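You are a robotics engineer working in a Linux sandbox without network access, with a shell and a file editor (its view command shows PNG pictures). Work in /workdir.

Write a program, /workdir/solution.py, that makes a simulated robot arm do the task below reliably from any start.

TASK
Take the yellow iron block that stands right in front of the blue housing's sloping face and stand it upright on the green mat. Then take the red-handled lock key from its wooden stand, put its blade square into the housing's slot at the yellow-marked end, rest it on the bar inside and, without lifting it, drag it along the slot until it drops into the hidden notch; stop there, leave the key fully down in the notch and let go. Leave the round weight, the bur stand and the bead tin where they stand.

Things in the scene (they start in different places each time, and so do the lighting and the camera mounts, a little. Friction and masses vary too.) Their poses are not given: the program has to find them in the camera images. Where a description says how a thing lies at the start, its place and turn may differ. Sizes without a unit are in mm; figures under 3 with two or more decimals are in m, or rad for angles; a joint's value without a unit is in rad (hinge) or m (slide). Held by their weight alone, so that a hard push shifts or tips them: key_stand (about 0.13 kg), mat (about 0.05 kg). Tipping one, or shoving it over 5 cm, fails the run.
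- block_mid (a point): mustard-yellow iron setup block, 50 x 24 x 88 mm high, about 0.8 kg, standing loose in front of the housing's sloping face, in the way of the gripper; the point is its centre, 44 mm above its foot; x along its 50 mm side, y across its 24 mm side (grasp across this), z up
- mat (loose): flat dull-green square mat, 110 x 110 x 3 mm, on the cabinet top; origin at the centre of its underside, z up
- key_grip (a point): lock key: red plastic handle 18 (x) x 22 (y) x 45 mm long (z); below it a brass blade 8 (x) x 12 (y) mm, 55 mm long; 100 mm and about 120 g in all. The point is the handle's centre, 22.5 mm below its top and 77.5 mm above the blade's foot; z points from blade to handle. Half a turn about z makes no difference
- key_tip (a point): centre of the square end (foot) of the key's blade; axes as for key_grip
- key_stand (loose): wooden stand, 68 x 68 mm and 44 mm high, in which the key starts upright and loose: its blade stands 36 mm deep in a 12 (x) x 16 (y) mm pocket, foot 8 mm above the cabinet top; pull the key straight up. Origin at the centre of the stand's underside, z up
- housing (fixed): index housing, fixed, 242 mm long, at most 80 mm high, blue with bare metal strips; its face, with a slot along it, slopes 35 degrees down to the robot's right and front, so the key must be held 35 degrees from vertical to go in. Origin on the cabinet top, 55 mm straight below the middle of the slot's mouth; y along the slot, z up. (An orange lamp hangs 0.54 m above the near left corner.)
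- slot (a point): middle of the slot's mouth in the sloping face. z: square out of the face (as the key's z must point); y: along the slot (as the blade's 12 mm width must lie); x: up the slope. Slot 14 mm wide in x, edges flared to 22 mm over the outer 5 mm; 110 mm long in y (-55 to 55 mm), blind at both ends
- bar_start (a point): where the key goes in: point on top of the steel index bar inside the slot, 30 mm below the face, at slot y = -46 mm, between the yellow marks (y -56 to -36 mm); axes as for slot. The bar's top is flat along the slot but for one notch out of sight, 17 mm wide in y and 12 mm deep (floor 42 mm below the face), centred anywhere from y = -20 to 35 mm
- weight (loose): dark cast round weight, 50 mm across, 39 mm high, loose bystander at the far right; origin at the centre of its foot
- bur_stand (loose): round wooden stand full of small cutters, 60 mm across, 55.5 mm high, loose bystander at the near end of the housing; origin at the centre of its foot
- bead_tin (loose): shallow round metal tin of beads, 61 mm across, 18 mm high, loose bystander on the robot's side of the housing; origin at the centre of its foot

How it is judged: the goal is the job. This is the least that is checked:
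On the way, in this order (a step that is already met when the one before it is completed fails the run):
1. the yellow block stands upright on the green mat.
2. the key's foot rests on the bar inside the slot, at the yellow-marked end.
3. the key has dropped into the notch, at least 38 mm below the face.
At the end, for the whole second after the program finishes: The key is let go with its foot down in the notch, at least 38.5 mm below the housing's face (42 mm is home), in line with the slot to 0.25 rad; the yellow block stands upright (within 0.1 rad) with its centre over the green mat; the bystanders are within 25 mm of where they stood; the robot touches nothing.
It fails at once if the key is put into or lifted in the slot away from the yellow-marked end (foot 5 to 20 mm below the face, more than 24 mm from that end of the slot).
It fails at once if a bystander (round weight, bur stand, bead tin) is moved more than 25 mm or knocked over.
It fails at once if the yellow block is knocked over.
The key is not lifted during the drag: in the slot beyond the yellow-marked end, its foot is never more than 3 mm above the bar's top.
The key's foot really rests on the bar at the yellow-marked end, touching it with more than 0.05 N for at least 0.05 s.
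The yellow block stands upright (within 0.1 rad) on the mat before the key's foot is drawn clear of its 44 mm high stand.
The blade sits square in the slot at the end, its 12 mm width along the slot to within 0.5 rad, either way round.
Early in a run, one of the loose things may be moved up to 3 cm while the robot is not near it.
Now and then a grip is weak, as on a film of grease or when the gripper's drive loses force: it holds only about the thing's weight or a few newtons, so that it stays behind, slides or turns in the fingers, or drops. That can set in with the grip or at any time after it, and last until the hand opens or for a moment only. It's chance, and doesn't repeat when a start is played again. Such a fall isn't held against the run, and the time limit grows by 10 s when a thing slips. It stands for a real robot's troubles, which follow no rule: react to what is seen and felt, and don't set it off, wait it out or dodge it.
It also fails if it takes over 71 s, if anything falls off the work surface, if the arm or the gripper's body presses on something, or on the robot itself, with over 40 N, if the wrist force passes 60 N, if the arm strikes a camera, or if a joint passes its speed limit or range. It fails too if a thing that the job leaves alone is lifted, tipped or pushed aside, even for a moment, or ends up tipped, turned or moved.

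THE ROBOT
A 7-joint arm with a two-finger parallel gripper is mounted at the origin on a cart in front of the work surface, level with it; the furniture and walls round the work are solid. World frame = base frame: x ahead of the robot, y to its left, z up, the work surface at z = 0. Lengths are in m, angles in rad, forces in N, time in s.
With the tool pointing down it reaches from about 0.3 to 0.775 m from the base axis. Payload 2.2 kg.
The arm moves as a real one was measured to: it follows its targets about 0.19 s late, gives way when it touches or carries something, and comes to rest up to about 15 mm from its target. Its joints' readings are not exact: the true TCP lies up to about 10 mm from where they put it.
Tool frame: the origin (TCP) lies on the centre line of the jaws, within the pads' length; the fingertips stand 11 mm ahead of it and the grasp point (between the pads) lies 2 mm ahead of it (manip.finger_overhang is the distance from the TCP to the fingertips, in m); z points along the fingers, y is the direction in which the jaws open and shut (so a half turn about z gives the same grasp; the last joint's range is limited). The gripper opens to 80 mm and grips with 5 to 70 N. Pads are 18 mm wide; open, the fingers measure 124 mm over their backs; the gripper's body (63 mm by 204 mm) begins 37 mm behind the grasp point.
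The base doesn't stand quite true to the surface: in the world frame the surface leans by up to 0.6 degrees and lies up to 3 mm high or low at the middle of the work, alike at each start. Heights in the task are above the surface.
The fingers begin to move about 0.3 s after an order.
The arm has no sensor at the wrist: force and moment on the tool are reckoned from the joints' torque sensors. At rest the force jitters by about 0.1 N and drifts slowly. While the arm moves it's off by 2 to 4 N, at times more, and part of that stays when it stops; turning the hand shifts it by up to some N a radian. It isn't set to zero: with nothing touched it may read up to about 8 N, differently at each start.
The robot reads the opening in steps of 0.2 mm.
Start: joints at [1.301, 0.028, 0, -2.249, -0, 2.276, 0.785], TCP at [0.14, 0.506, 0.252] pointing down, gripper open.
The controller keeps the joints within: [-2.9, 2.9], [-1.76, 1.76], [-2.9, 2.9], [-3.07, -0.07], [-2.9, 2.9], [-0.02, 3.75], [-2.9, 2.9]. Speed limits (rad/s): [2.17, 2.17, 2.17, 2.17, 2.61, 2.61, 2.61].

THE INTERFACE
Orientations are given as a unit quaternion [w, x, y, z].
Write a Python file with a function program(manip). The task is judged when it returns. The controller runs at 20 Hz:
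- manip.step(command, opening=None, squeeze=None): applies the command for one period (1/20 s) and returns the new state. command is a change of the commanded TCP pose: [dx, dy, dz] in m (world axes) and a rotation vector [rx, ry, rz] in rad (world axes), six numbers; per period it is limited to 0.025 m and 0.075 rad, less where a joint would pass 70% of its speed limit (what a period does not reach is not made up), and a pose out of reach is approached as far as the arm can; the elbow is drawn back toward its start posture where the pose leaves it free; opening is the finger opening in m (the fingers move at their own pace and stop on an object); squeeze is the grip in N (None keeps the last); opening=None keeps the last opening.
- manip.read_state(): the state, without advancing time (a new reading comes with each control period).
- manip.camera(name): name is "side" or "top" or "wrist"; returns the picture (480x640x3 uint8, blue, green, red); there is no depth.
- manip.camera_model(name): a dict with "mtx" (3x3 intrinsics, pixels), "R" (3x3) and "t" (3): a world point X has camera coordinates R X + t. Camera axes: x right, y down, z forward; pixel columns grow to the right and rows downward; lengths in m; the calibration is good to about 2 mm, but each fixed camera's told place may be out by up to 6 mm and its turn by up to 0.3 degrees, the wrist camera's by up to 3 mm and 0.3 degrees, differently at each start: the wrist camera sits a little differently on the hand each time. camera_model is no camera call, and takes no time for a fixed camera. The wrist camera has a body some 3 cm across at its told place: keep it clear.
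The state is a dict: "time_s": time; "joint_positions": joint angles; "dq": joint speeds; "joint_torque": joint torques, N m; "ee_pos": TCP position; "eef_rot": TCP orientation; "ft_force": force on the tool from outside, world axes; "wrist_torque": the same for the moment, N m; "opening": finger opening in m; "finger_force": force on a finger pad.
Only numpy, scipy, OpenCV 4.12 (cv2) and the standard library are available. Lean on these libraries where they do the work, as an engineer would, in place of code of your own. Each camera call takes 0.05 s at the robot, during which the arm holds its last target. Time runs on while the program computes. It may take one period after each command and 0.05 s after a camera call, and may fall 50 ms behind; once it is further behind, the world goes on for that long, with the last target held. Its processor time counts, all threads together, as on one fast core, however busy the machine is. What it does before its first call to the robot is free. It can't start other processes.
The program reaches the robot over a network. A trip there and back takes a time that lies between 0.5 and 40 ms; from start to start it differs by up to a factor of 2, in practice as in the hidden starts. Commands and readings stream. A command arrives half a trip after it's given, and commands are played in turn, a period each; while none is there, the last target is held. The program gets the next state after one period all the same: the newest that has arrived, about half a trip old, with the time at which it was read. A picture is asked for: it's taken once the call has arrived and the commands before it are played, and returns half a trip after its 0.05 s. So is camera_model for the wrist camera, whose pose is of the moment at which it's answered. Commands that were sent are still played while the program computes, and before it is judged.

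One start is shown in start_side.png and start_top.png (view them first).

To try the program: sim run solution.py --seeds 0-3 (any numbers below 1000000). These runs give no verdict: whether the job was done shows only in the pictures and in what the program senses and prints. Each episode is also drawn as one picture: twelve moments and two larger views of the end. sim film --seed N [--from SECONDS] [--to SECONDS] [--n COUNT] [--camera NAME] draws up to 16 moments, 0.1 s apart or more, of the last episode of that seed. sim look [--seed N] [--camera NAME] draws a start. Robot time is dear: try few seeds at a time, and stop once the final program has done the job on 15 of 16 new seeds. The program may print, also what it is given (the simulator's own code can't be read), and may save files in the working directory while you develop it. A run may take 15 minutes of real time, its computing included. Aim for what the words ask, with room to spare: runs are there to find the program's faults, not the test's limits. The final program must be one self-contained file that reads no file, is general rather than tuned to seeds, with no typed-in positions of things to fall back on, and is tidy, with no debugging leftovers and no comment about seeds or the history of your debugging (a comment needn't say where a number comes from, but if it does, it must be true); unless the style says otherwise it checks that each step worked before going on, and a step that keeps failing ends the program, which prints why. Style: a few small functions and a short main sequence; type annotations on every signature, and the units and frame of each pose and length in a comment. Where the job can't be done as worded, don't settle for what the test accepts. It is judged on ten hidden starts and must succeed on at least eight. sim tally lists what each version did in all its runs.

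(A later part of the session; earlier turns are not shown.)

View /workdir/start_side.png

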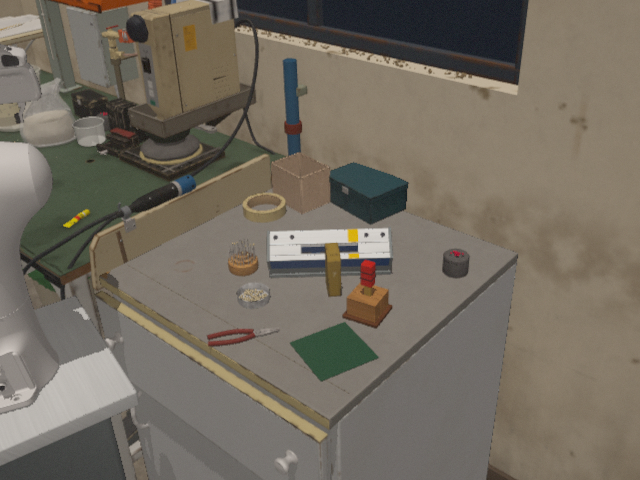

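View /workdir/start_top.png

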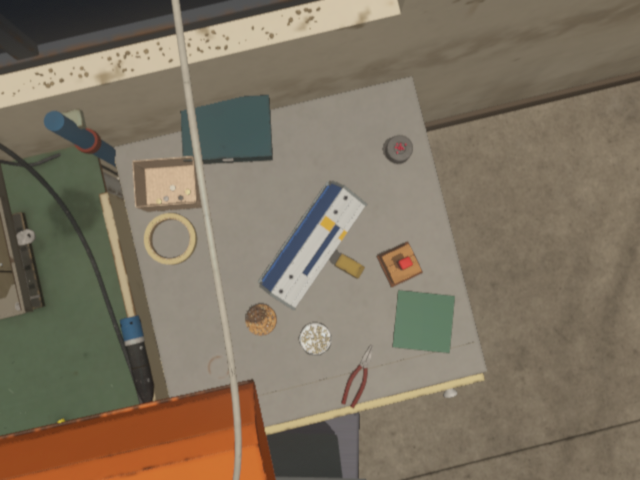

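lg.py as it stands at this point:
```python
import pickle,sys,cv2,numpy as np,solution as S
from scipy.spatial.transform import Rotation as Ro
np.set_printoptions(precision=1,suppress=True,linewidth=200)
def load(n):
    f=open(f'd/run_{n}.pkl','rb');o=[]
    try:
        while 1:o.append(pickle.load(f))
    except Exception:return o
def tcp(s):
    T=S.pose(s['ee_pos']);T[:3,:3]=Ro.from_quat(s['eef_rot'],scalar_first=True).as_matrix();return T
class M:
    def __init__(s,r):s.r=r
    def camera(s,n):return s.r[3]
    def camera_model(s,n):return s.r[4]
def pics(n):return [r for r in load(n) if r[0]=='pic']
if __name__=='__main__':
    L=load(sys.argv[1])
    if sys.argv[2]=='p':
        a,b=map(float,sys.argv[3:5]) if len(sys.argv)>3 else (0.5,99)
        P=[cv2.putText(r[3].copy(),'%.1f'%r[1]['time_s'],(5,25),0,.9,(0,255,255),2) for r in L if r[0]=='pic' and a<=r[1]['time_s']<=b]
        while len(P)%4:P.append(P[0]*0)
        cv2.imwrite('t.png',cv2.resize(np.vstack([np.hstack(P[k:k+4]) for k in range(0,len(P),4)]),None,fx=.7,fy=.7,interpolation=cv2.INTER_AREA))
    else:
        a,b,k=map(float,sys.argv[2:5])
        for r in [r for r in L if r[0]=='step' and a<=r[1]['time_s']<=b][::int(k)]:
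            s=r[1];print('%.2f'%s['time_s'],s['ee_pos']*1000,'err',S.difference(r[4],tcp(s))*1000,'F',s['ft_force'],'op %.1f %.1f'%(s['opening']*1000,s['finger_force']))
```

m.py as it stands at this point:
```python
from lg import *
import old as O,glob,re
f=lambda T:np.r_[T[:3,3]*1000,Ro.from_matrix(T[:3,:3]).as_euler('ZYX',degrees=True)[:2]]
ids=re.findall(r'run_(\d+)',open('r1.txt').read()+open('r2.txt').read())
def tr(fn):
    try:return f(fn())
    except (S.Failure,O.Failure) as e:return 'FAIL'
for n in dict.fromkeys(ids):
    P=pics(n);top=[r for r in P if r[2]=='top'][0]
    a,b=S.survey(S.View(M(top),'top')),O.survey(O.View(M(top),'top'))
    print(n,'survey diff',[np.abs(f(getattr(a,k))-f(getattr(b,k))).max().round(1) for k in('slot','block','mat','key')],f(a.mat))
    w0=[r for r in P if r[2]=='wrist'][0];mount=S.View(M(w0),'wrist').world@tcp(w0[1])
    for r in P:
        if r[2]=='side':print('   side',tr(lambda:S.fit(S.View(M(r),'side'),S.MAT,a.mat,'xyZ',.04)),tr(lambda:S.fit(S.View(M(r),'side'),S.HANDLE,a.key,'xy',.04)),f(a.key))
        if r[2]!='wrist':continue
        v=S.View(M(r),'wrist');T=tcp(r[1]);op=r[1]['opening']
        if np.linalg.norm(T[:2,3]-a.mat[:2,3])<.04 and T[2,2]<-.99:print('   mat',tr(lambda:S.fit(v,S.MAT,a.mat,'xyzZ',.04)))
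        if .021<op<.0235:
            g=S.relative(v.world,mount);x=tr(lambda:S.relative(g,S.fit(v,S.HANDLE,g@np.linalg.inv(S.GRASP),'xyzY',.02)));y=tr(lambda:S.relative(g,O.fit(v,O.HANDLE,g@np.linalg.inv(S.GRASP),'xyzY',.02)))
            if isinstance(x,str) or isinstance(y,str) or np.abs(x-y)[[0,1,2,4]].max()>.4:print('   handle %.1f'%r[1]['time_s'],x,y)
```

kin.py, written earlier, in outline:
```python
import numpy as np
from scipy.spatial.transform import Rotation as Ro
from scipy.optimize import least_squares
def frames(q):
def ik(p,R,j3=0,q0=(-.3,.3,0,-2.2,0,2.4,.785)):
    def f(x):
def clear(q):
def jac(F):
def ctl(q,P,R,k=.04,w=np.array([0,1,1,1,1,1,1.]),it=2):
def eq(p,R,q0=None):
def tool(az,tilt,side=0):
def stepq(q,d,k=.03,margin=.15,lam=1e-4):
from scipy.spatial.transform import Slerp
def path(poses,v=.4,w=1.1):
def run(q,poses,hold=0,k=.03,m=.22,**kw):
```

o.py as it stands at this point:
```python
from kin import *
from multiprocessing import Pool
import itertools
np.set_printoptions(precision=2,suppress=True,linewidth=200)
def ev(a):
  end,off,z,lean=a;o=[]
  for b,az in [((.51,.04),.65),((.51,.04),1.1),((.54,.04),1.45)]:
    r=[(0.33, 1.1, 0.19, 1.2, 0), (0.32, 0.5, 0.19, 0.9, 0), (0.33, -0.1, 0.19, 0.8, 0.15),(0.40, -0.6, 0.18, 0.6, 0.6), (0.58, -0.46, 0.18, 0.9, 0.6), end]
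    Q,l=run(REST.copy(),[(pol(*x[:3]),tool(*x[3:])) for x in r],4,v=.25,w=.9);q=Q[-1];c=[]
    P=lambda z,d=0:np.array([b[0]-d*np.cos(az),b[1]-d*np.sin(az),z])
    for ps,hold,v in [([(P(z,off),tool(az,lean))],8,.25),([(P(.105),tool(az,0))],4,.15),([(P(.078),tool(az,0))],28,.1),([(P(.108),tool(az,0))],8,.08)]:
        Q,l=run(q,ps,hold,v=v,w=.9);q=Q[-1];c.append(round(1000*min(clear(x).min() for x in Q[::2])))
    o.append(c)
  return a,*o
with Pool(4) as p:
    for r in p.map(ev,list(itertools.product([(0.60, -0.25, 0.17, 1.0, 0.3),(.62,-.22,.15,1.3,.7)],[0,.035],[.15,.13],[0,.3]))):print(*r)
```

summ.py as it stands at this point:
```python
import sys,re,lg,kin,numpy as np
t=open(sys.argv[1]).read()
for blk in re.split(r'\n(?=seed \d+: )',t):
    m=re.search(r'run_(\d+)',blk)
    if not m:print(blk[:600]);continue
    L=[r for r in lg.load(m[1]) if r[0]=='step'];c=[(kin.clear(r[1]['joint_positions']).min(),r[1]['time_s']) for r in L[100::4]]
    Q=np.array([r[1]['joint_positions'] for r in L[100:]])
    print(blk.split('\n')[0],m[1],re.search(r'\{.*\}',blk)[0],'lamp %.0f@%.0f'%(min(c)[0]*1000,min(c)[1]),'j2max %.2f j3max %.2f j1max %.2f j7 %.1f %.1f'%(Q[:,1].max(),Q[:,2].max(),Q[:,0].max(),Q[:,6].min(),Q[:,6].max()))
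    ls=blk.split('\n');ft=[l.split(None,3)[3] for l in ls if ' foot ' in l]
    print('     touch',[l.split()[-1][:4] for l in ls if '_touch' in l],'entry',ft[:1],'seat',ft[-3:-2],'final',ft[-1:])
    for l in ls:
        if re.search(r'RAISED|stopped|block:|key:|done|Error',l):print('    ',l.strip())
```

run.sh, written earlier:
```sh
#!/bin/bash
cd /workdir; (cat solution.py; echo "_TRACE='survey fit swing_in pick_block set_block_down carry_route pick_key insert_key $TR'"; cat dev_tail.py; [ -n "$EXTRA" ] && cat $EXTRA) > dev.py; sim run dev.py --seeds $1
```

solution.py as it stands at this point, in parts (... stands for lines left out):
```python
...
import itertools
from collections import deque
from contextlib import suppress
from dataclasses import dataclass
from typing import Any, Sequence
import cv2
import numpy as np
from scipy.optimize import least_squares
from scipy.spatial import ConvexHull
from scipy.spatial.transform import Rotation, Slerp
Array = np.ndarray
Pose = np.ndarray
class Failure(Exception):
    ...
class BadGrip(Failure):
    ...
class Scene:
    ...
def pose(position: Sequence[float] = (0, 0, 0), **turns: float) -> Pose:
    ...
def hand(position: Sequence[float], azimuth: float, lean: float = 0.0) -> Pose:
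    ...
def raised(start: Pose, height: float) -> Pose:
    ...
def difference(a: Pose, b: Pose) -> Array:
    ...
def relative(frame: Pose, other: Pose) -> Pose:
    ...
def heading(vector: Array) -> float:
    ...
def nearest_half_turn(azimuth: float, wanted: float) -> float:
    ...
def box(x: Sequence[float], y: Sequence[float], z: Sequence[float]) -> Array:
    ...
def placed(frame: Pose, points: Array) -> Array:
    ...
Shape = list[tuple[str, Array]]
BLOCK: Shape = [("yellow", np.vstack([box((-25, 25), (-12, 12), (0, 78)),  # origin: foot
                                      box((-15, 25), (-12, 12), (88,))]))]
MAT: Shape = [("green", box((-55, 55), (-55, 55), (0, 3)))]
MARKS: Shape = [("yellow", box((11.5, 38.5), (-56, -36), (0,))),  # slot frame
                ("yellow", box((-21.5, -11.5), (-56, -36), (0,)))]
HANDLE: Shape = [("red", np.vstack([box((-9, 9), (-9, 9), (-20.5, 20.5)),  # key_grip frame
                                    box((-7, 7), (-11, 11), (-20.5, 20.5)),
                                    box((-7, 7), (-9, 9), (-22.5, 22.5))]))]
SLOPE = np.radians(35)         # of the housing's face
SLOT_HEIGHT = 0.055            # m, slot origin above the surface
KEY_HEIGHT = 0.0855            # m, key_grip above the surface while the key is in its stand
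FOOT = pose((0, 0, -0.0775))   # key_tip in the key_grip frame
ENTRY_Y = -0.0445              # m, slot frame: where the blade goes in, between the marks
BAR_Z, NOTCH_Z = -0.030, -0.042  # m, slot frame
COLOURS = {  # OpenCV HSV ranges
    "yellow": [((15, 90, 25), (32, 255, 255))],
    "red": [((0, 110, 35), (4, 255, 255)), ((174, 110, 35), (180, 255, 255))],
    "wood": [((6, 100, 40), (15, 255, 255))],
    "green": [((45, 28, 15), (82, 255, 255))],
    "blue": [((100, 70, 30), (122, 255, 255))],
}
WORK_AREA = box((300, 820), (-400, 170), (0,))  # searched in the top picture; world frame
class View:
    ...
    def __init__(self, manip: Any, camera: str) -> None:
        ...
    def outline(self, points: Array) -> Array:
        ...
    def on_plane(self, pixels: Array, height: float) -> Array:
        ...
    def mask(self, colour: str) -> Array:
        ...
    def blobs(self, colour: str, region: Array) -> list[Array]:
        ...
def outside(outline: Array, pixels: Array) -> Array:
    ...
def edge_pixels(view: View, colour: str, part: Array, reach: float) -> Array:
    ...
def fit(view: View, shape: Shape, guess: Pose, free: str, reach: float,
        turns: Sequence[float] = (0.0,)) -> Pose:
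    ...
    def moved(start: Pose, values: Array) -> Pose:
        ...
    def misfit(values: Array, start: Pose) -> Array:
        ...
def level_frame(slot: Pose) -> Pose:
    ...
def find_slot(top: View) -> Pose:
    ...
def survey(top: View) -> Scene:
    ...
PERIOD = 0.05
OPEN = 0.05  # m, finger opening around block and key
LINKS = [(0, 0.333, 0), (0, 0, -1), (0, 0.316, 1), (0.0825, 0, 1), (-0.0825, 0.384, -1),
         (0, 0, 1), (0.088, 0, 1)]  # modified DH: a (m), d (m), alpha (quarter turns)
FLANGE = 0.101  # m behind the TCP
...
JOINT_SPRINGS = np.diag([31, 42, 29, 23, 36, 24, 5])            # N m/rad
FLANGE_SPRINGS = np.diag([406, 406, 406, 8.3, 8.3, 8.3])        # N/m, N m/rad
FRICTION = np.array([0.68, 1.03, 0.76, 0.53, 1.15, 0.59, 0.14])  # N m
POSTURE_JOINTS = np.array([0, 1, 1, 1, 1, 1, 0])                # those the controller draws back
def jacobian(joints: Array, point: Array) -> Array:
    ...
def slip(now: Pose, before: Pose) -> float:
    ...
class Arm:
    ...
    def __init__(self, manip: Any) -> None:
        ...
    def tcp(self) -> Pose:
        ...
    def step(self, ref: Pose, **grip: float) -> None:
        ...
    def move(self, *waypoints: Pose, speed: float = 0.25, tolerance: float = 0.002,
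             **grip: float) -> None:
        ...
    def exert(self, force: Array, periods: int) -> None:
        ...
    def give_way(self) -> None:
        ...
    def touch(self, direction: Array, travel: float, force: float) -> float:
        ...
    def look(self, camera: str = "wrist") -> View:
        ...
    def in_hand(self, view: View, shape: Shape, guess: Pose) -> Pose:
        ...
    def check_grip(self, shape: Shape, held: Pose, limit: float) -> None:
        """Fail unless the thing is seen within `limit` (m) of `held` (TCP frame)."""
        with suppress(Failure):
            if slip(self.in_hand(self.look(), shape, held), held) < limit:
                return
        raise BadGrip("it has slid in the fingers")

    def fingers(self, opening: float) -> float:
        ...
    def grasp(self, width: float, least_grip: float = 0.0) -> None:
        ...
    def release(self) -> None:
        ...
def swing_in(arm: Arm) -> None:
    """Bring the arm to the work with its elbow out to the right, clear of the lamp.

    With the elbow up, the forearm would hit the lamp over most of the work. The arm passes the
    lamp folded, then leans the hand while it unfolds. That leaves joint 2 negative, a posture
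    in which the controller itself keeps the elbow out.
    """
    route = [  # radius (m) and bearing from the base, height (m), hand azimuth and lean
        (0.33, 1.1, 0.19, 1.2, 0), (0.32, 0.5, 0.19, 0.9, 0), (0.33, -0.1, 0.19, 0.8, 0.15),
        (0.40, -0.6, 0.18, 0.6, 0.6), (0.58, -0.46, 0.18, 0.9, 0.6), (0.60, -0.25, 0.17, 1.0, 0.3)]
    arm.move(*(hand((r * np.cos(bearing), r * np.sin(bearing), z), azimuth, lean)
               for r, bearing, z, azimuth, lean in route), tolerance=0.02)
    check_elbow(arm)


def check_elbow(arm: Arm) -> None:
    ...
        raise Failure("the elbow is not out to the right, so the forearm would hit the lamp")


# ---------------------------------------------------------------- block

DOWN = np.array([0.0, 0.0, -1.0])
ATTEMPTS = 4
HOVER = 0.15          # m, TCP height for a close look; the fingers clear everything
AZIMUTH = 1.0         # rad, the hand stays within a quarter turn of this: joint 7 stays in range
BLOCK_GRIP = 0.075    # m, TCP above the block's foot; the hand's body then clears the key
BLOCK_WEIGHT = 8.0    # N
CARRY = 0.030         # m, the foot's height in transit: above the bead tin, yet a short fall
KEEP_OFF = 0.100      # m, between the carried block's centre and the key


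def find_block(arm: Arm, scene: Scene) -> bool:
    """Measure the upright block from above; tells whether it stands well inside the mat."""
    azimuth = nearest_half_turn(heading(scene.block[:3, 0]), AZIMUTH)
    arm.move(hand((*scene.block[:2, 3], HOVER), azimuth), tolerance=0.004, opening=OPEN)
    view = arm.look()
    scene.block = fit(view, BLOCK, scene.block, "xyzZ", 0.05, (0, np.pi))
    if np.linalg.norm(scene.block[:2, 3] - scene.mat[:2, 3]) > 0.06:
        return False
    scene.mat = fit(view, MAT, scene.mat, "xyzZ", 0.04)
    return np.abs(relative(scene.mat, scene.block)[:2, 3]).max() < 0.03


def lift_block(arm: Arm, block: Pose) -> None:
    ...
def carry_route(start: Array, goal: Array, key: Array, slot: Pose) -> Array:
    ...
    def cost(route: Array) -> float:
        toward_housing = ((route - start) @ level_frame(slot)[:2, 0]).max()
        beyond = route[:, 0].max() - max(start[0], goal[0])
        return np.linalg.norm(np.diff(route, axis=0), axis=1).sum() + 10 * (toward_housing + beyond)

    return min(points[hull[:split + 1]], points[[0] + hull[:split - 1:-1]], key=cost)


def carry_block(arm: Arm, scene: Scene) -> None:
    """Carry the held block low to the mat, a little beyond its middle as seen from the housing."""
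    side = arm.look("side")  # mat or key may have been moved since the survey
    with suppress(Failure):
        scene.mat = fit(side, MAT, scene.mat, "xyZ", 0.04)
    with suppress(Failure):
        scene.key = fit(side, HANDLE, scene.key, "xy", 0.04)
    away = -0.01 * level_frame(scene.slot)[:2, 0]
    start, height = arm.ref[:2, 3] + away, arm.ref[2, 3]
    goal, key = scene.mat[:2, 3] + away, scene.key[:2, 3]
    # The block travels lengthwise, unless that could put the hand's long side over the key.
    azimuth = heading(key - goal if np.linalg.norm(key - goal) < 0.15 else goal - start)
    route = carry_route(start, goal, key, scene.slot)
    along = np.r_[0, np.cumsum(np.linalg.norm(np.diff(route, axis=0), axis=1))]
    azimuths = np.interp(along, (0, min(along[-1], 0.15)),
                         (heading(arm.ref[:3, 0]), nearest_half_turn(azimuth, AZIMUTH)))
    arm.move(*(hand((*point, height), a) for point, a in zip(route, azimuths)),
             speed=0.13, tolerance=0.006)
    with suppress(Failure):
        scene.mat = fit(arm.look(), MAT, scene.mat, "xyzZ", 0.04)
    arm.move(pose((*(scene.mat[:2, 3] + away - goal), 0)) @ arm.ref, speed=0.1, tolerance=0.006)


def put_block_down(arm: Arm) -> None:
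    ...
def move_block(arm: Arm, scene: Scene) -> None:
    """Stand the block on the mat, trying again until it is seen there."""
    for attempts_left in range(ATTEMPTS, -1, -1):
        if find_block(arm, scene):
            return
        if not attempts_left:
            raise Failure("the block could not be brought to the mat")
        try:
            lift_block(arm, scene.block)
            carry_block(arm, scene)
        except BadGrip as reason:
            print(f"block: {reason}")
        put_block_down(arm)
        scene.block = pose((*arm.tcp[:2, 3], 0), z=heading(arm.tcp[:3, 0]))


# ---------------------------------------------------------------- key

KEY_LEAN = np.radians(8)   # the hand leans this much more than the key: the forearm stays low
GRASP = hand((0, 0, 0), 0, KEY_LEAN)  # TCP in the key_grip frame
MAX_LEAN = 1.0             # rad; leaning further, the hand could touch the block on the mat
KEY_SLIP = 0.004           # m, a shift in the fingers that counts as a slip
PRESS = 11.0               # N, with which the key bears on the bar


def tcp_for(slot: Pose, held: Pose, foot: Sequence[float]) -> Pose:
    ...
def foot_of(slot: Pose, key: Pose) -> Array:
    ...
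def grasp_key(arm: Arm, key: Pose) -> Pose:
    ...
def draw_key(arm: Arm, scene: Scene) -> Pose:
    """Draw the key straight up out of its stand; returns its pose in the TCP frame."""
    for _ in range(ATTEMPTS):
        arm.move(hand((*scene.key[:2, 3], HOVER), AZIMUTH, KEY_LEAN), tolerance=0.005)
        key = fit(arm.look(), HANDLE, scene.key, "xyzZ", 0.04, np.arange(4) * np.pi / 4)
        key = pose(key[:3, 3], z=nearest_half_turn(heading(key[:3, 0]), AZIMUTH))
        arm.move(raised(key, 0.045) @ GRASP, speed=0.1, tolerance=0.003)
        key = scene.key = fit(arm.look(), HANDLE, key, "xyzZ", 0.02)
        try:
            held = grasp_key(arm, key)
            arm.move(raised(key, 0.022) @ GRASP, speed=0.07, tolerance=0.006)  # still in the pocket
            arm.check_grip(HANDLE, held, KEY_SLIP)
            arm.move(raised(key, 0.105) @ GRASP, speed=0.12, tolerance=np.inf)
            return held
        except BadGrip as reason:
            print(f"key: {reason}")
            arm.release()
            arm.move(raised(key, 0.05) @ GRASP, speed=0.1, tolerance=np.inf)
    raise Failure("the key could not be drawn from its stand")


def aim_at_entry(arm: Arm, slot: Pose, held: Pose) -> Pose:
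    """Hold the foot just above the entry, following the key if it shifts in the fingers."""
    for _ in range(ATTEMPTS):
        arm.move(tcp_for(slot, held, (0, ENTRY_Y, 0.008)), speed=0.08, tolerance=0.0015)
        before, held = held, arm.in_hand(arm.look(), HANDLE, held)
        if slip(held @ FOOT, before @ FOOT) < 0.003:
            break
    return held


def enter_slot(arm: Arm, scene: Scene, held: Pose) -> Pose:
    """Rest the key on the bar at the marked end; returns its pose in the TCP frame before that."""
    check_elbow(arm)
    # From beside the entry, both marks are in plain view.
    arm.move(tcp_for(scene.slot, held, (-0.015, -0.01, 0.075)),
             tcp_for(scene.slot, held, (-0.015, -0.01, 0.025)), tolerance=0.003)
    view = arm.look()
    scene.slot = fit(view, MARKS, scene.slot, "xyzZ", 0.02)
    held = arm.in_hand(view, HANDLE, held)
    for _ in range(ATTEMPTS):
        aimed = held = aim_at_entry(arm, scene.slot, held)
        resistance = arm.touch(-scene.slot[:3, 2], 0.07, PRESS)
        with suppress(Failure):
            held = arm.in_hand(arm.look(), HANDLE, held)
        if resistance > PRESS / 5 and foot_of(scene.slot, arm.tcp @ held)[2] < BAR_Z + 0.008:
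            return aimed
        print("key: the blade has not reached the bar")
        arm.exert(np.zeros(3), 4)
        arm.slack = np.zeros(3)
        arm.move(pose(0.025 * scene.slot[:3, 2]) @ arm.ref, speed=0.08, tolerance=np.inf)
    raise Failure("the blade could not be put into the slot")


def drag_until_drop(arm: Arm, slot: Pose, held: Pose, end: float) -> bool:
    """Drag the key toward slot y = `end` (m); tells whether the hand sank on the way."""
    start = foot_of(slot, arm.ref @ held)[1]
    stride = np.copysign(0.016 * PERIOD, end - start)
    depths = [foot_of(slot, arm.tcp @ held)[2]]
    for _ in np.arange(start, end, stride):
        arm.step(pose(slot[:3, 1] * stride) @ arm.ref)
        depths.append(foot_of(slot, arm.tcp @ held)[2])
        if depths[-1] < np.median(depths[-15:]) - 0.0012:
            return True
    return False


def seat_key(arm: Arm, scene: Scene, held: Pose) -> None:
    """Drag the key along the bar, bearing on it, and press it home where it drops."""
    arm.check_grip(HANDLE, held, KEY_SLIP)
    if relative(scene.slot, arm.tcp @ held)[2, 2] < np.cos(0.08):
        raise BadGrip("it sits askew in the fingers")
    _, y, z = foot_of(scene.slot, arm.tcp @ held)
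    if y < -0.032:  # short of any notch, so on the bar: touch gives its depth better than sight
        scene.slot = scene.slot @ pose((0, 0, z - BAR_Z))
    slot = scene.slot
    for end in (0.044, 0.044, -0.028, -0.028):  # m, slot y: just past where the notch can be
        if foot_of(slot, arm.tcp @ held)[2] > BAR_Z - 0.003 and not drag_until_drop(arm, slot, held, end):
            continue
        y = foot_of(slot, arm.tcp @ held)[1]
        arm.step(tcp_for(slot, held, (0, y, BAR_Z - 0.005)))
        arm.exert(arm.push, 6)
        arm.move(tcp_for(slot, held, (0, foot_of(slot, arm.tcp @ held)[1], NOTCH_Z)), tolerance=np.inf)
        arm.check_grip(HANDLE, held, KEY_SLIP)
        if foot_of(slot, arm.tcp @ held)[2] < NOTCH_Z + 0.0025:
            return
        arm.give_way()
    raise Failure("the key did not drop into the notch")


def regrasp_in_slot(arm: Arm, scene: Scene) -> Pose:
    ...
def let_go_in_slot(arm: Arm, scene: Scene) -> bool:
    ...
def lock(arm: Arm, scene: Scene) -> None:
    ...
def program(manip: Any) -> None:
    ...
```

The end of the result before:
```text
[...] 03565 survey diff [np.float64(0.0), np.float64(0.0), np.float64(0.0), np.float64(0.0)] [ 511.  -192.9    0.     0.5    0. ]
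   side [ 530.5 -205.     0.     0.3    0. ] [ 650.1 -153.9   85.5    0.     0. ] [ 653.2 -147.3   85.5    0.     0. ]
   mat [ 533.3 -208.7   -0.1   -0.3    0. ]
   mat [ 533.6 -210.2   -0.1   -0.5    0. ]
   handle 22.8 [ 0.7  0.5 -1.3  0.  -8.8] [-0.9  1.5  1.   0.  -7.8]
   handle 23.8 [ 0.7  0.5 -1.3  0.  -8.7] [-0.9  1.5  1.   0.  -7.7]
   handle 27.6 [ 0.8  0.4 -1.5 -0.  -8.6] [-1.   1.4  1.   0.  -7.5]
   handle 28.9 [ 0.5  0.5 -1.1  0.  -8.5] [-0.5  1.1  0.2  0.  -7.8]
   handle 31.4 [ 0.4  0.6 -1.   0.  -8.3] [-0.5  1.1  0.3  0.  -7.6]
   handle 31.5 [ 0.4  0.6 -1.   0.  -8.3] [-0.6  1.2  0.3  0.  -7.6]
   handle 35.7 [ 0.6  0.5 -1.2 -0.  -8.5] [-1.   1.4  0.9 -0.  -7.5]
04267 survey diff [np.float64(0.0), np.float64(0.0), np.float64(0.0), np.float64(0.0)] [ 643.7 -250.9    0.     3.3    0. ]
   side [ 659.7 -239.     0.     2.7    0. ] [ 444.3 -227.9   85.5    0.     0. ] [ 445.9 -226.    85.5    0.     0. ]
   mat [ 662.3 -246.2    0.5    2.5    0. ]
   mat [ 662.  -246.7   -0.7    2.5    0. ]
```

```bash
cd /workdir && cat > m.py <<'E'
from lg import *
import glob,os
for p in sorted(glob.glob('d/run_*.pkl')):
    n=p[6:11];top=[r for r in pics(n) if r[2]=='top']
    if not top:continue
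    a=S.survey(S.View(M(top[0]),'top'));print(n,'block',a.block[:2,3]*1000,round(S.heading(a.block[:3,0]),2),'slot',a.slot[:2,3]*1000,round(S.heading(a.slot[:3,0]),2),'key',a.key[:2,3]*1000,'d %.0f'%(1000*np.linalg.norm(a.key[:2,3]-a.block[:2,3])))
E
python3 m.py
cat > o.py <<'E'
from kin import *
from multiprocessing import Pool
import itertools
np.set_printoptions(precision=2,suppress=True,linewidth=200)
def ev(a):
  end,z,v0=a;o=[]
  for b,az in [((.51,.04),.65),((.51,.04),1.1),((.54,.04),1.45),((.53,.0),1.),((.47,.0),1.)]:
    r=[(0.33, 1.1, 0.19, 1.2, 0), (0.32, 0.5, 0.19, 0.9, 0), (0.33, -0.1, 0.19, 0.8, 0.15),(0.40, -0.6, 0.18, 0.6, 0.6), (0.58, -0.46, 0.18, 0.9, 0.6), end]
    Q,l=run(REST.copy(),[(pol(*x[:3]),tool(*x[3:])) for x in r],4,v=.25,w=.9);q=Q[-1];c=[]
    P=lambda z,d=0:np.array([b[0]-d*np.cos(az),b[1]-d*np.sin(az),z])
    for ps,hold,v in [([(P(.14,.06),tool(az,0)),(P(z),tool(az,0))],8,v0),([(P(.115),tool(az,0))],4,.15),([(P(.078),tool(az,0))],28,.1),([(P(.108),tool(az,0))],8,.08)]:
        Q,l=run(q,ps,hold,v=v,w=.9);q=Q[-1];c.append(round(1000*min(clear(x).min() for x in Q[::2])))
    o.append(c)
  return a,*o
with Pool(4) as p:
    for r in p.map(ev,list(itertools.product([(0.60, -0.25, 0.17, 1.0, 0.3),(0.58, -0.2, 0.15, 1.0, 0.1)],[.15,.13,.12],[.25,.1]))):print(*r)
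E
python3 o.py
```

```text
03462 block [573.2 -61.7] 1.24 slot [634.9 -31.9] 1.05 key [ 504.2 -171.9] d 130
03565 block [568.3 -60.4] 1.02 slot [593.1  -6.4] 1.3 key [ 653.2 -147.3] d 121
03618 block [525.  -33.7] 0.77 slot [571.3   7. ] 0.99 key [ 397.7 -236. ] d 239
04267 block [553.  -48.4] 0.82 slot [576.4   6.8] 0.97 key [ 445.9 -226. ] d 207
04316 block [520.1  33.2] 0.66 slot [583.2  59.8] 0.96 key [ 466.9 -266.9] d 305
04357 block [ 606.5 -101.6] 1.03 slot [608.8 -41.9] 1.29 key [ 389.3 -260.9] d 269
04365 block [ 640.9 -136.1] 1.0 slot [660.3 -77.6] 1.25 key [ 388.7 -268.6] d 285
04543 block [562.7 -98.1] 0.9 slot [626.7 -63.8] 1.06 key [ 423.6 -303.2] d 248
04737 block [583.1 -16.4] 1.2 slot [583.9  44.1] 1.2 key [ 529.3 -140.1] d 135
04827 block [ 668.4 -133.9] 1.35 slot [654.9 -70.4] 1.32 key [ 542.  -152.4] d 128
04828 block [554.  -48.2] 1.13 slot [575.4   9.2] 1.27 key [ 687.7 -120.7] d 152
05801 block [549.7 -80.3] 0.91 slot [612.5 -50.2] 1.01 key [ 621.  -211.5] d 149
05838 block [574.2 -97.9] 0.96 slot [616.7 -60. ] 0.96 key [ 659.5 -229.4] d 157
07007 block [585.3 -42.2] 0.9 slot [616.1   5.3] 1.04 key [ 674.4 -198.4] d 180
07445 block [517.1  24.5] 1.05 slot [572.4  55.1] 1.03 key [ 481.  -165.4] d 193
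07839 block [ 582.3 -112.8] 1.31 slot [588.8 -51.9] 1.1 key [ 430.4 -205.1] d 178
((0.6, -0.25, 0.17, 1.0, 0.3), 0.15, 0.25) [-30, -7, 29, 45] [-9, -2, 31, 46] [11, 16, 33, 44] [6, 15, 46, 61] [-25, -19, 22, 46]
((0.6, -0.25, 0.17, 1.0, 0.3), 0.15, 0.1) [-19, 0, 32, 46] [0, 4, 34, 46] [18, 20, 36, 44] [16, 22, 50, 62] [-20, -16, 23, 47]
((0.6, -0.25, 0.17, 1.0, 0.3), 0.13, 0.25) [-28, 11, 29, 45] [0, 16, 32, 46] [26, 32, 34, 44] [13, 33, 46, 61] [-17, 4, 24, 47]
((0.6, -0.25, 0.17, 1.0, 0.3), 0.13, 0.1) [-17, 19, 33, 46] [3, 23, 35, 47] [34, 37, 37, 45] [20, 39, 51, 62] [-9, 8, 25, 47]
((0.6, -0.25, 0.17, 1.0, 0.3), 0.12, 0.25) [-26, 20, 29, 45] [1, 26, 32, 46] [25, 30, 34, 44] [12, 39, 46, 61] [-14, 15, 24, 47]
((0.6, -0.25, 0.17, 1.0, 0.3), 0.12, 0.1) [-17, 28, 33, 46] [4, 32, 36, 47] [33, 37, 37, 45] [21, 48, 52, 62] [-9, 18, 26, 47]
((0.58, -0.2, 0.15, 1.0, 0.1), 0.15, 0.25) [-19, -3, 31, 45] [-3, 2, 33, 46] [17, 20, 35, 44] [11, 18, 48, 62] [-19, -15, 23, 47]
((0.58, -0.2, 0.15, 1.0, 0.1), 0.15, 0.1) [-11, 3, 33, 46] [4, 6, 35, 47] [21, 22, 37, 45] [19, 24, 52, 62] [-15, -12, 24, 47]
((0.58, -0.2, 0.15, 1.0, 0.1), 0.13, 0.25) [-17, 15, 31, 45] [5, 20, 34, 46] [33, 36, 36, 45] [18, 36, 49, 62] [-7, 7, 25, 47]
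((0.58, -0.2, 0.15, 1.0, 0.1), 0.13, 0.1) [-11, 21, 35, 47] [11, 25, 37, 47] [37, 39, 38, 45] [27, 41, 53, 63] [-2, 9, 27, 47]
((0.58, -0.2, 0.15, 1.0, 0.1), 0.12, 0.25) [-18, 23, 31, 45] [5, 29, 34, 46] [31, 35, 36, 45] [20, 43, 49, 62] [-6, 18, 26, 47]
((0.58, -0.2, 0.15, 1.0, 0.1), 0.12, 0.1) [-10, 30, 35, 47] [12, 34, 37, 47] [37, 40, 39, 45] [27, 51, 53, 63] [-1, 20, 28, 47]
```

```bash
cd /workdir && sed -i 's/\[(P(.14,.06),tool(az,0)),(P(z),tool(az,0))\]/[(P(z),tool(az,0))]/; s/\[(0.60, -0.25, 0.17, 1.0, 0.3),(0.58, -0.2, 0.15, 1.0, 0.1)\],\[.15,.13,.12\],\[.25,.1\]/[(0.60, -0.25, 0.17, 1.0, 0.3),(0.6, -0.2, 0.16, 1.0, 0.2)],[.15,.125,.12],[.25,.15]/' o.py && python3 o.py
```

```text
((0.6, -0.25, 0.17, 1.0, 0.3), 0.15, 0.25) [-20, -9, 28, 44] [-10, -3, 31, 45] [10, 15, 32, 43] [4, 13, 45, 61] [-24, -19, 22, 46]
((0.6, -0.25, 0.17, 1.0, 0.3), 0.15, 0.15) [-14, -5, 30, 45] [-6, 0, 32, 46] [13, 17, 34, 44] [9, 16, 47, 61] [-20, -16, 23, 47]
((0.6, -0.25, 0.17, 1.0, 0.3), 0.125, 0.25) [1, 12, 27, 44] [11, 20, 31, 45] [23, 29, 33, 43] [26, 35, 44, 61] [2, 9, 24, 47]
((0.6, -0.25, 0.17, 1.0, 0.3), 0.125, 0.15) [7, 18, 30, 45] [17, 23, 33, 46] [28, 33, 35, 44] [30, 38, 47, 61] [6, 13, 25, 47]
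((0.6, -0.25, 0.17, 1.0, 0.3), 0.12, 0.25) [5, 17, 27, 44] [15, 24, 31, 45] [22, 28, 32, 43] [27, 36, 44, 60] [6, 15, 24, 47]
((0.6, -0.25, 0.17, 1.0, 0.3), 0.12, 0.15) [12, 22, 30, 45] [21, 28, 33, 46] [27, 32, 35, 44] [32, 40, 46, 61] [12, 18, 26, 47]
((0.6, -0.2, 0.16, 1.0, 0.2), 0.15, 0.25) [-15, -7, 29, 45] [-5, 0, 32, 46] [13, 17, 34, 44] [7, 15, 46, 61] [-19, -15, 23, 47]
((0.6, -0.2, 0.16, 1.0, 0.2), 0.15, 0.15) [-10, -3, 31, 45] [-1, 3, 34, 46] [16, 19, 35, 44] [11, 18, 48, 62] [-14, -12, 24, 47]
((0.6, -0.2, 0.16, 1.0, 0.2), 0.125, 0.25) [5, 16, 29, 45] [16, 23, 33, 46] [28, 33, 34, 44] [29, 37, 46, 61] [7, 13, 25, 47]
((0.6, -0.2, 0.16, 1.0, 0.2), 0.125, 0.15) [12, 21, 32, 46] [21, 27, 35, 47] [32, 36, 36, 45] [33, 40, 49, 62] [11, 15, 27, 47]
((0.6, -0.2, 0.16, 1.0, 0.2), 0.12, 0.25) [9, 20, 29, 45] [20, 27, 33, 46] [27, 32, 34, 44] [31, 40, 46, 61] [12, 18, 26, 47]
((0.6, -0.2, 0.16, 1.0, 0.2), 0.12, 0.15) [16, 25, 32, 46] [26, 31, 35, 47] [31, 35, 36, 45] [36, 43, 49, 62] [16, 20, 27, 47]
```

```bash
cd /workdir && python3 - <<'E'
s=open('solution.py').read()
def rep(a,b):
    global s
    assert s.count(a)==1,a
    s=s.replace(a,b)
rep("(0.60, -0.25, 0.17, 1.0, 0.3)]","(0.60, -0.2, 0.16, 1.0, 0.2)]")
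rep("HOVER = 0.15          # m, TCP height for a close look; the fingers clear everything\n","BLOCK_HOVER = 0.125   # m, TCP height for a close look; any higher, the arm nears the lamp\n")
rep("""    arm.move(hand((*scene.block[:2, 3], HOVER), azimuth), tolerance=0.004, opening=OPEN)""",
"""    arm.move(hand((*scene.block[:2, 3], BLOCK_HOVER), azimuth), speed=0.15, tolerance=0.004, opening=OPEN)""")
rep("""    scene.mat = fit(view, MAT, scene.mat, "xyzZ", 0.04)
    return""","""    with suppress(Failure):
        scene.mat = fit(view, MAT, scene.mat, "xyzZ", 0.04)
    return""")
rep("KEY_LEAN = np","KEY_HOVER = 0.15           # m, TCP height for a close look; the fingers clear everything\nKEY_LEAN = np")
rep("""        arm.move(hand((*scene.key[:2, 3], HOVER), AZIMUTH, KEY_LEAN), tolerance=0.005)
""","""        arm.move(raised(arm.ref, KEY_HOVER - arm.ref[2, 3]),
                 hand((*scene.key[:2, 3], KEY_HOVER), AZIMUTH, KEY_LEAN), tolerance=0.005)
""")
open('solution.py','w').write(s)
E
cat > inj.py <<'E'
_done=set()
def _weak(name,log,delay):
    f=globals()[name]
    def g(arm,*a,**k):
        if log in arm.manip.f.name and name not in _done:
            _done.add(name);m=arm.manip;st=m.step;n=[0]
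            def step(c,**kk):
                n[0]+=1
                if n[0]==delay:kk['squeeze']=5.0;print('key: INJECT',name,arm.state['time_s'])
                return st(c,**kk)
            m.step=step
        return f(arm,*a,**k)
    globals()[name]=g
_weak('drag_until_drop','05838',15)
_weak('aim_at_entry','04267',1)
_weak('carry_block','07445',20)
E
TR="fit regrasp_in_slot let_go_in_slot" EXTRA=inj.py ./run.sh 11,12,15 > r3.txt; python3 summ.py r3.txt; grep -v ' fit ' r3.txt
```

```text
seed 11: stopped at 43.07 s: the arm or the gripper's body pressed on something with over 40 N (arm upper2 on hood_lamp_c0) (43.07 s) 05838 {'wrist_N': 21.49, 'joint_speed': 0.61} lamp 16@43 j2max -0.57 j3max -1.82 j1max 2.35 j7 -1.2 1.3
     touch ['10.4', '8.90', '5.70'] entry ['[  0.3 -45.3 -37.4]'] seat ['[  1.6  39.2 -39.3]'] final ['[56.3 38.5 38.9]']
     seed 11: stopped at 43.07 s: the arm or the gripper's body pressed on something with over 40 N (arm upper2 on hood_lamp_c0) (43.07 s)
     key: INJECT drag_until_drop 31.3083
     36.4 seat_key RAISED it has slid in the fingers
     key: it has slid in the fingers
seed 12: ran (48.11 s) 07445 {'wrist_N': 16.77, 'joint_speed': 0.61} lamp 24@7 j2max -0.39 j3max -1.71 j1max 2.19 j7 -1.5 1.2
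     touch ['9.78', '7.39', '9.89'] entry ['[ -0.1 -46.1 -37. ]'] seat ['[ -0.8  -5.8 -42.1]'] final ['[ -0.9  -6.6 -44.1]']
     key: INJECT carry_block 11.65
     11.7 carry_block RAISED the grip has gone weak
     block: the grip has gone weak
     done: the block is on the mat and the key is in the notch
seed 15: ran (56.08 s) 04267 {'wrist_N': 16.12, 'joint_speed': 0.61} lamp -12@53 j2max -0.28 j3max -1.68 j1max 2.23 j7 -1.8 0.9
     touch ['9.58', '10.2', '13.0', '9.75'] entry ['[ -0.8 -45.7 -37.2]'] seat ['[52.1 48.2  2.4]'] final ['[-59.5  51.8  61.3]']
     key: INJECT aim_at_entry 27.7417
     37.5 seat_key RAISED it has slid in the fingers
     key: it has slid in the fingers
     54.7 seat_key RAISED it has slid in the fingers
     key: it has slid in the fingers
     54.7 let_go_in_slot RAISED the key was dropped on the way to the slot
     stopped: the key was dropped on the way to the slot
seed 11: stopped at 43.07 s: the arm or the gripper's body pressed on something with over 40 N (arm upper2 on hood_lamp_c0) (43.07 s)
  peaks (forces smoothed over 0.04 s; joint_speed as a share of its limit): {'wrist_N': 21.49, 'joint_speed': 0.61}
  printed:
    LOG /workdir/d/run_05838.pkl
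      5.2 swing_in None
      6.2 find_block False
     10.0 _in_hand [ 0.7  0.  74.7] [   0.     0.1 -180. ]
     12.7 carry_block None
     14.6 _touch 10.44460136204865
     15.6 put_block_down None
     16.5 find_block True
     22.5 _in_hand [ 0.7  0.5 -0.2] [  0.   -8.7 180. ]
     23.5 _in_hand [0.1 0.5 2.6] [   0.    -9.7 -180. ]
     24.6 draw_key [ 0.7  0.5 -0.2] [  0.   -8.7 180. ]
     26.7 _in_hand [0.2 0.4 2.3] [   0.    -9.8 -180. ]
     28.0 _in_hand [-0.   0.5  2.5] [   0.    -9.7 -180. ]
     28.0 aim_at_entry [-0.   0.5  2.5] [   0.    -9.7 -180. ]
     30.5 _touch 8.90051760845847
     30.5 _in_hand [0.  0.5 2.4] [ -0.   -9.6 180. ]
     30.5 foot enter_slot [  0.3 -45.3 -37.4]
     30.5 enter_slot [-0.   0.5  2.5] [   0.    -9.7 -180. ]
     30.5 _in_hand [0.  0.5 2.4] [   0.    -9.5 -180. ]
     30.5 foot seat_key [  0.1 -45.3 -37.5]
     30.5 foot seat_key [  0.1 -45.3 -30. ]
    key: INJECT drag_until_drop 31.3083
     35.6 drag_until_drop True
     35.6 foot seat_key [ -0.4  34.6 -31.9]
     36.0 foot seat_key [  0.2  40.7 -39.7]
     36.4 _in_hand [-5.1  2.1  9. ] [   0.    -7.5 -180. ]
     36.4 seat_key RAISED it has slid in the fingers
    key: it has slid in the fingers
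     36.4 foot let_go_in_slot [  1.6  39.2 -39.3]
     38.1 foot let_go_in_slot [ 18.8  38.1 -35.5]
     38.1 let_go_in_slot False
     40.6 _in_hand [ -4.6  -0.2 -15.7] [  0.   49.8 180. ]
     41.3 _touch 5.70982711892943
     41.3 foot regrasp_in_slot [56.3 38.5 38.9]
seed 12: ran (48.11 s)
  peaks (forces smoothed over 0.04 s; joint_speed as a share of its limit): {'wrist_N': 16.77, 'joint_speed': 0.61}
  printed:
    LOG /workdir/d/run_07445.pkl
      5.2 swing_in None
      6.8 find_block False
     10.6 _in_hand [-0.  -0.3 76.4] [ -0.    0.5 180. ]
    key: INJECT carry_block 11.65
     11.7 carry_block RAISED the grip has gone weak
    block: the grip has gone weak
     13.7 _touch 9.780461417778413
     14.8 put_block_down None
     15.7 find_block False
     19.2 _in_hand [ 0.8 -0.4 76. ] [ -0.   0. 180.]
     21.7 carry_block None
     23.6 _touch 7.395271661014572
     24.7 put_block_down None
     25.6 find_block True
     32.3 _in_hand [-0.4 -0.1  0. ] [   0.    -7.8 -180. ]
     33.2 _in_hand [-0.5 -0.1  0. ] [   0.    -7.9 -180. ]
     34.3 draw_key [-0.4 -0.1  0. ] [   0.    -7.8 -180. ]
     37.1 _in_hand [-0.5 -0.1  0.1] [ -0.   -8.1 180. ]
     38.2 _in_hand [-0.6 -0.   0.2] [  0.   -8.2 180. ]
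     38.2 aim_at_entry [-0.6 -0.   0.2] [  0.   -8.2 180. ]
     40.6 _touch 9.897373008633846
     40.6 _in_hand [-0.6 -0.   0.2] [   0.   -8. -180.]
     40.6 foot enter_slot [ -0.1 -46.1 -37. ]
     40.6 enter_slot [-0.6 -0.   0.2] [  0.   -8.2 180. ]
     40.6 _in_hand [-0.6 -0.1  0.1] [   0.   -8. -180.]
     40.6 foot seat_key [ -0.3 -46.1 -37. ]
     40.6 foot seat_key [ -0.3 -46.1 -30. ]
     43.2 drag_until_drop True
     43.2 foot seat_key [ -0.5  -7.6 -31.5]
     43.5 foot seat_key [ -0.5  -5.3 -37.8]
     43.9 _in_hand [-0.5 -0.1 -0. ] [   0.   -8. -180.]
     43.9 foot seat_key [ -0.8  -5.8 -42.1]
     43.9 seat_key None
     43.9 foot let_go_in_slot [ -0.   -5.9 -41.7]
     45.7 foot let_go_in_slot [ -0.9  -6.6 -44.1]
     45.7 let_go_in_slot True
    done: the block is on the mat and the key is in the notch
seed 15: ran (56.08 s)
  peaks (forces smoothed over 0.04 s; joint_speed as a share of its limit): {'wrist_N': 16.12, 'joint_speed': 0.61}
  printed:
    LOG /workdir/d/run_04267.pkl
      5.2 swing_in None
      6.4 find_block False
     10.1 _in_hand [-0.3 -1.8 79.3] [   0.     0.8 -180. ]
     13.1 carry_block None
     15.1 _touch 9.58526180231854
     16.1 put_block_down None
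     17.1 find_block True
     23.2 _in_hand [-0.4 -2.5  1.2] [   0.    -7.8 -180. ]
     24.1 _in_hand [-0.4 -2.5  1.2] [   0.    -7.8 -180. ]
     25.2 draw_key [-0.4 -2.5  1.2] [   0.    -7.8 -180. ]
     27.7 _in_hand [-0.4 -2.5  1.2] [   0.    -7.8 -180. ]
    key: INJECT aim_at_entry 27.7417
     28.9 _in_hand [ 0.4 -2.6  0.8] [   0.    -8.5 -180. ]
     28.9 aim_at_entry [ 0.4 -2.6  0.8] [   0.    -8.5 -180. ]
     31.4 _touch 10.227180944707536
     31.4 _in_hand [ 0.5 -2.6 -0.2] [  0.   -8.7 180. ]
     31.4 foot enter_slot [ -0.8 -45.7 -37.2]
     31.4 enter_slot [ 0.4 -2.6  0.8] [   0.    -8.5 -180. ]
     31.4 _in_hand [ 0.5 -2.6 -0.3] [   0.    -8.8 -180. ]
     31.4 foot seat_key [ -0.5 -45.8 -38.3]
     31.4 foot seat_key [ -0.5 -45.8 -30. ]
     36.7 drag_until_drop True
     36.7 foot seat_key [ -0.2  39.7 -32.5]
     37.0 foot seat_key [ -0.5  43.2 -39.5]
     37.5 _in_hand [ 1.8 -3.8 -9.1] [  0.   3. 180.]
     37.5 seat_key RAISED it has slid in the fingers
    key: it has slid in the fingers
     37.5 foot let_go_in_slot [ -0.2  39.2 -41.4]
     39.3 foot let_go_in_slot [ 24.5  41.7 -29. ]
     39.3 let_go_in_slot False
     41.8 _in_hand [ 2.  -4.8  2.9] [ -0.  -26.9 180. ]
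     42.6 _touch 13.004601825012951
     42.6 foot regrasp_in_slot [  3.3  46.3 -43.2]
     43.7 regrasp_in_slot [ 2.  -4.8  2.9] [ -0.  -26.9 180. ]
     43.7 _in_hand [ 4.  -5.6  0.1] [ -0.  -27.7 180. ]
     43.7 foot seat_key [  0.3  45.5 -42.9]
     43.7 foot seat_key [  0.3  45.5 -42.9]
     43.7 foot seat_key [  0.3  45.5 -42.9]
     44.1 foot seat_key [ -0.8  46.3 -42.6]
     44.5 _in_hand [ 4.1 -5.6  0.2] [   0.   -27.2 -180. ]
     44.5 foot seat_key [ -0.4  46.1 -42.8]
     44.5 seat_key None
     44.5 foot let_go_in_slot [ 22.   41.4 -38.8]
     47.1 foot let_go_in_slot [52.1 48.2  2.4]
     47.1 let_go_in_slot False
     50.1 _in_hand [ -7.8  -4.2 -14.2] [  0.   40.1 180. ]
     50.9 _touch 9.75268076753426
     50.9 foot regrasp_in_slot [48.7 51.3 63. ]
     54.7 regrasp_in_slot [ -7.8  -4.2 -14.2] [  0.   40.1 180. ]
     54.7 _in_hand [ 2.1 -2.6 10.8] [  0.   -1.6 180. ]
     54.7 seat_key RAISED it has slid in the fingers
    key: it has slid in the fingers
     54.7 foot let_go_in_slot [-59.5  51.8  61.3]
     54.7 let_go_in_slot RAISED the key was dropped on the way to the slot
    stopped: the key was dropped on the way to the slot
seed 11 drawn, picture: /workdir/pics/film_43_11.png
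seed 12 drawn, picture: /workdir/pics/film_43_12.png
seed 15 drawn, picture: /workdir/pics/film_43_15.png
3 run
```

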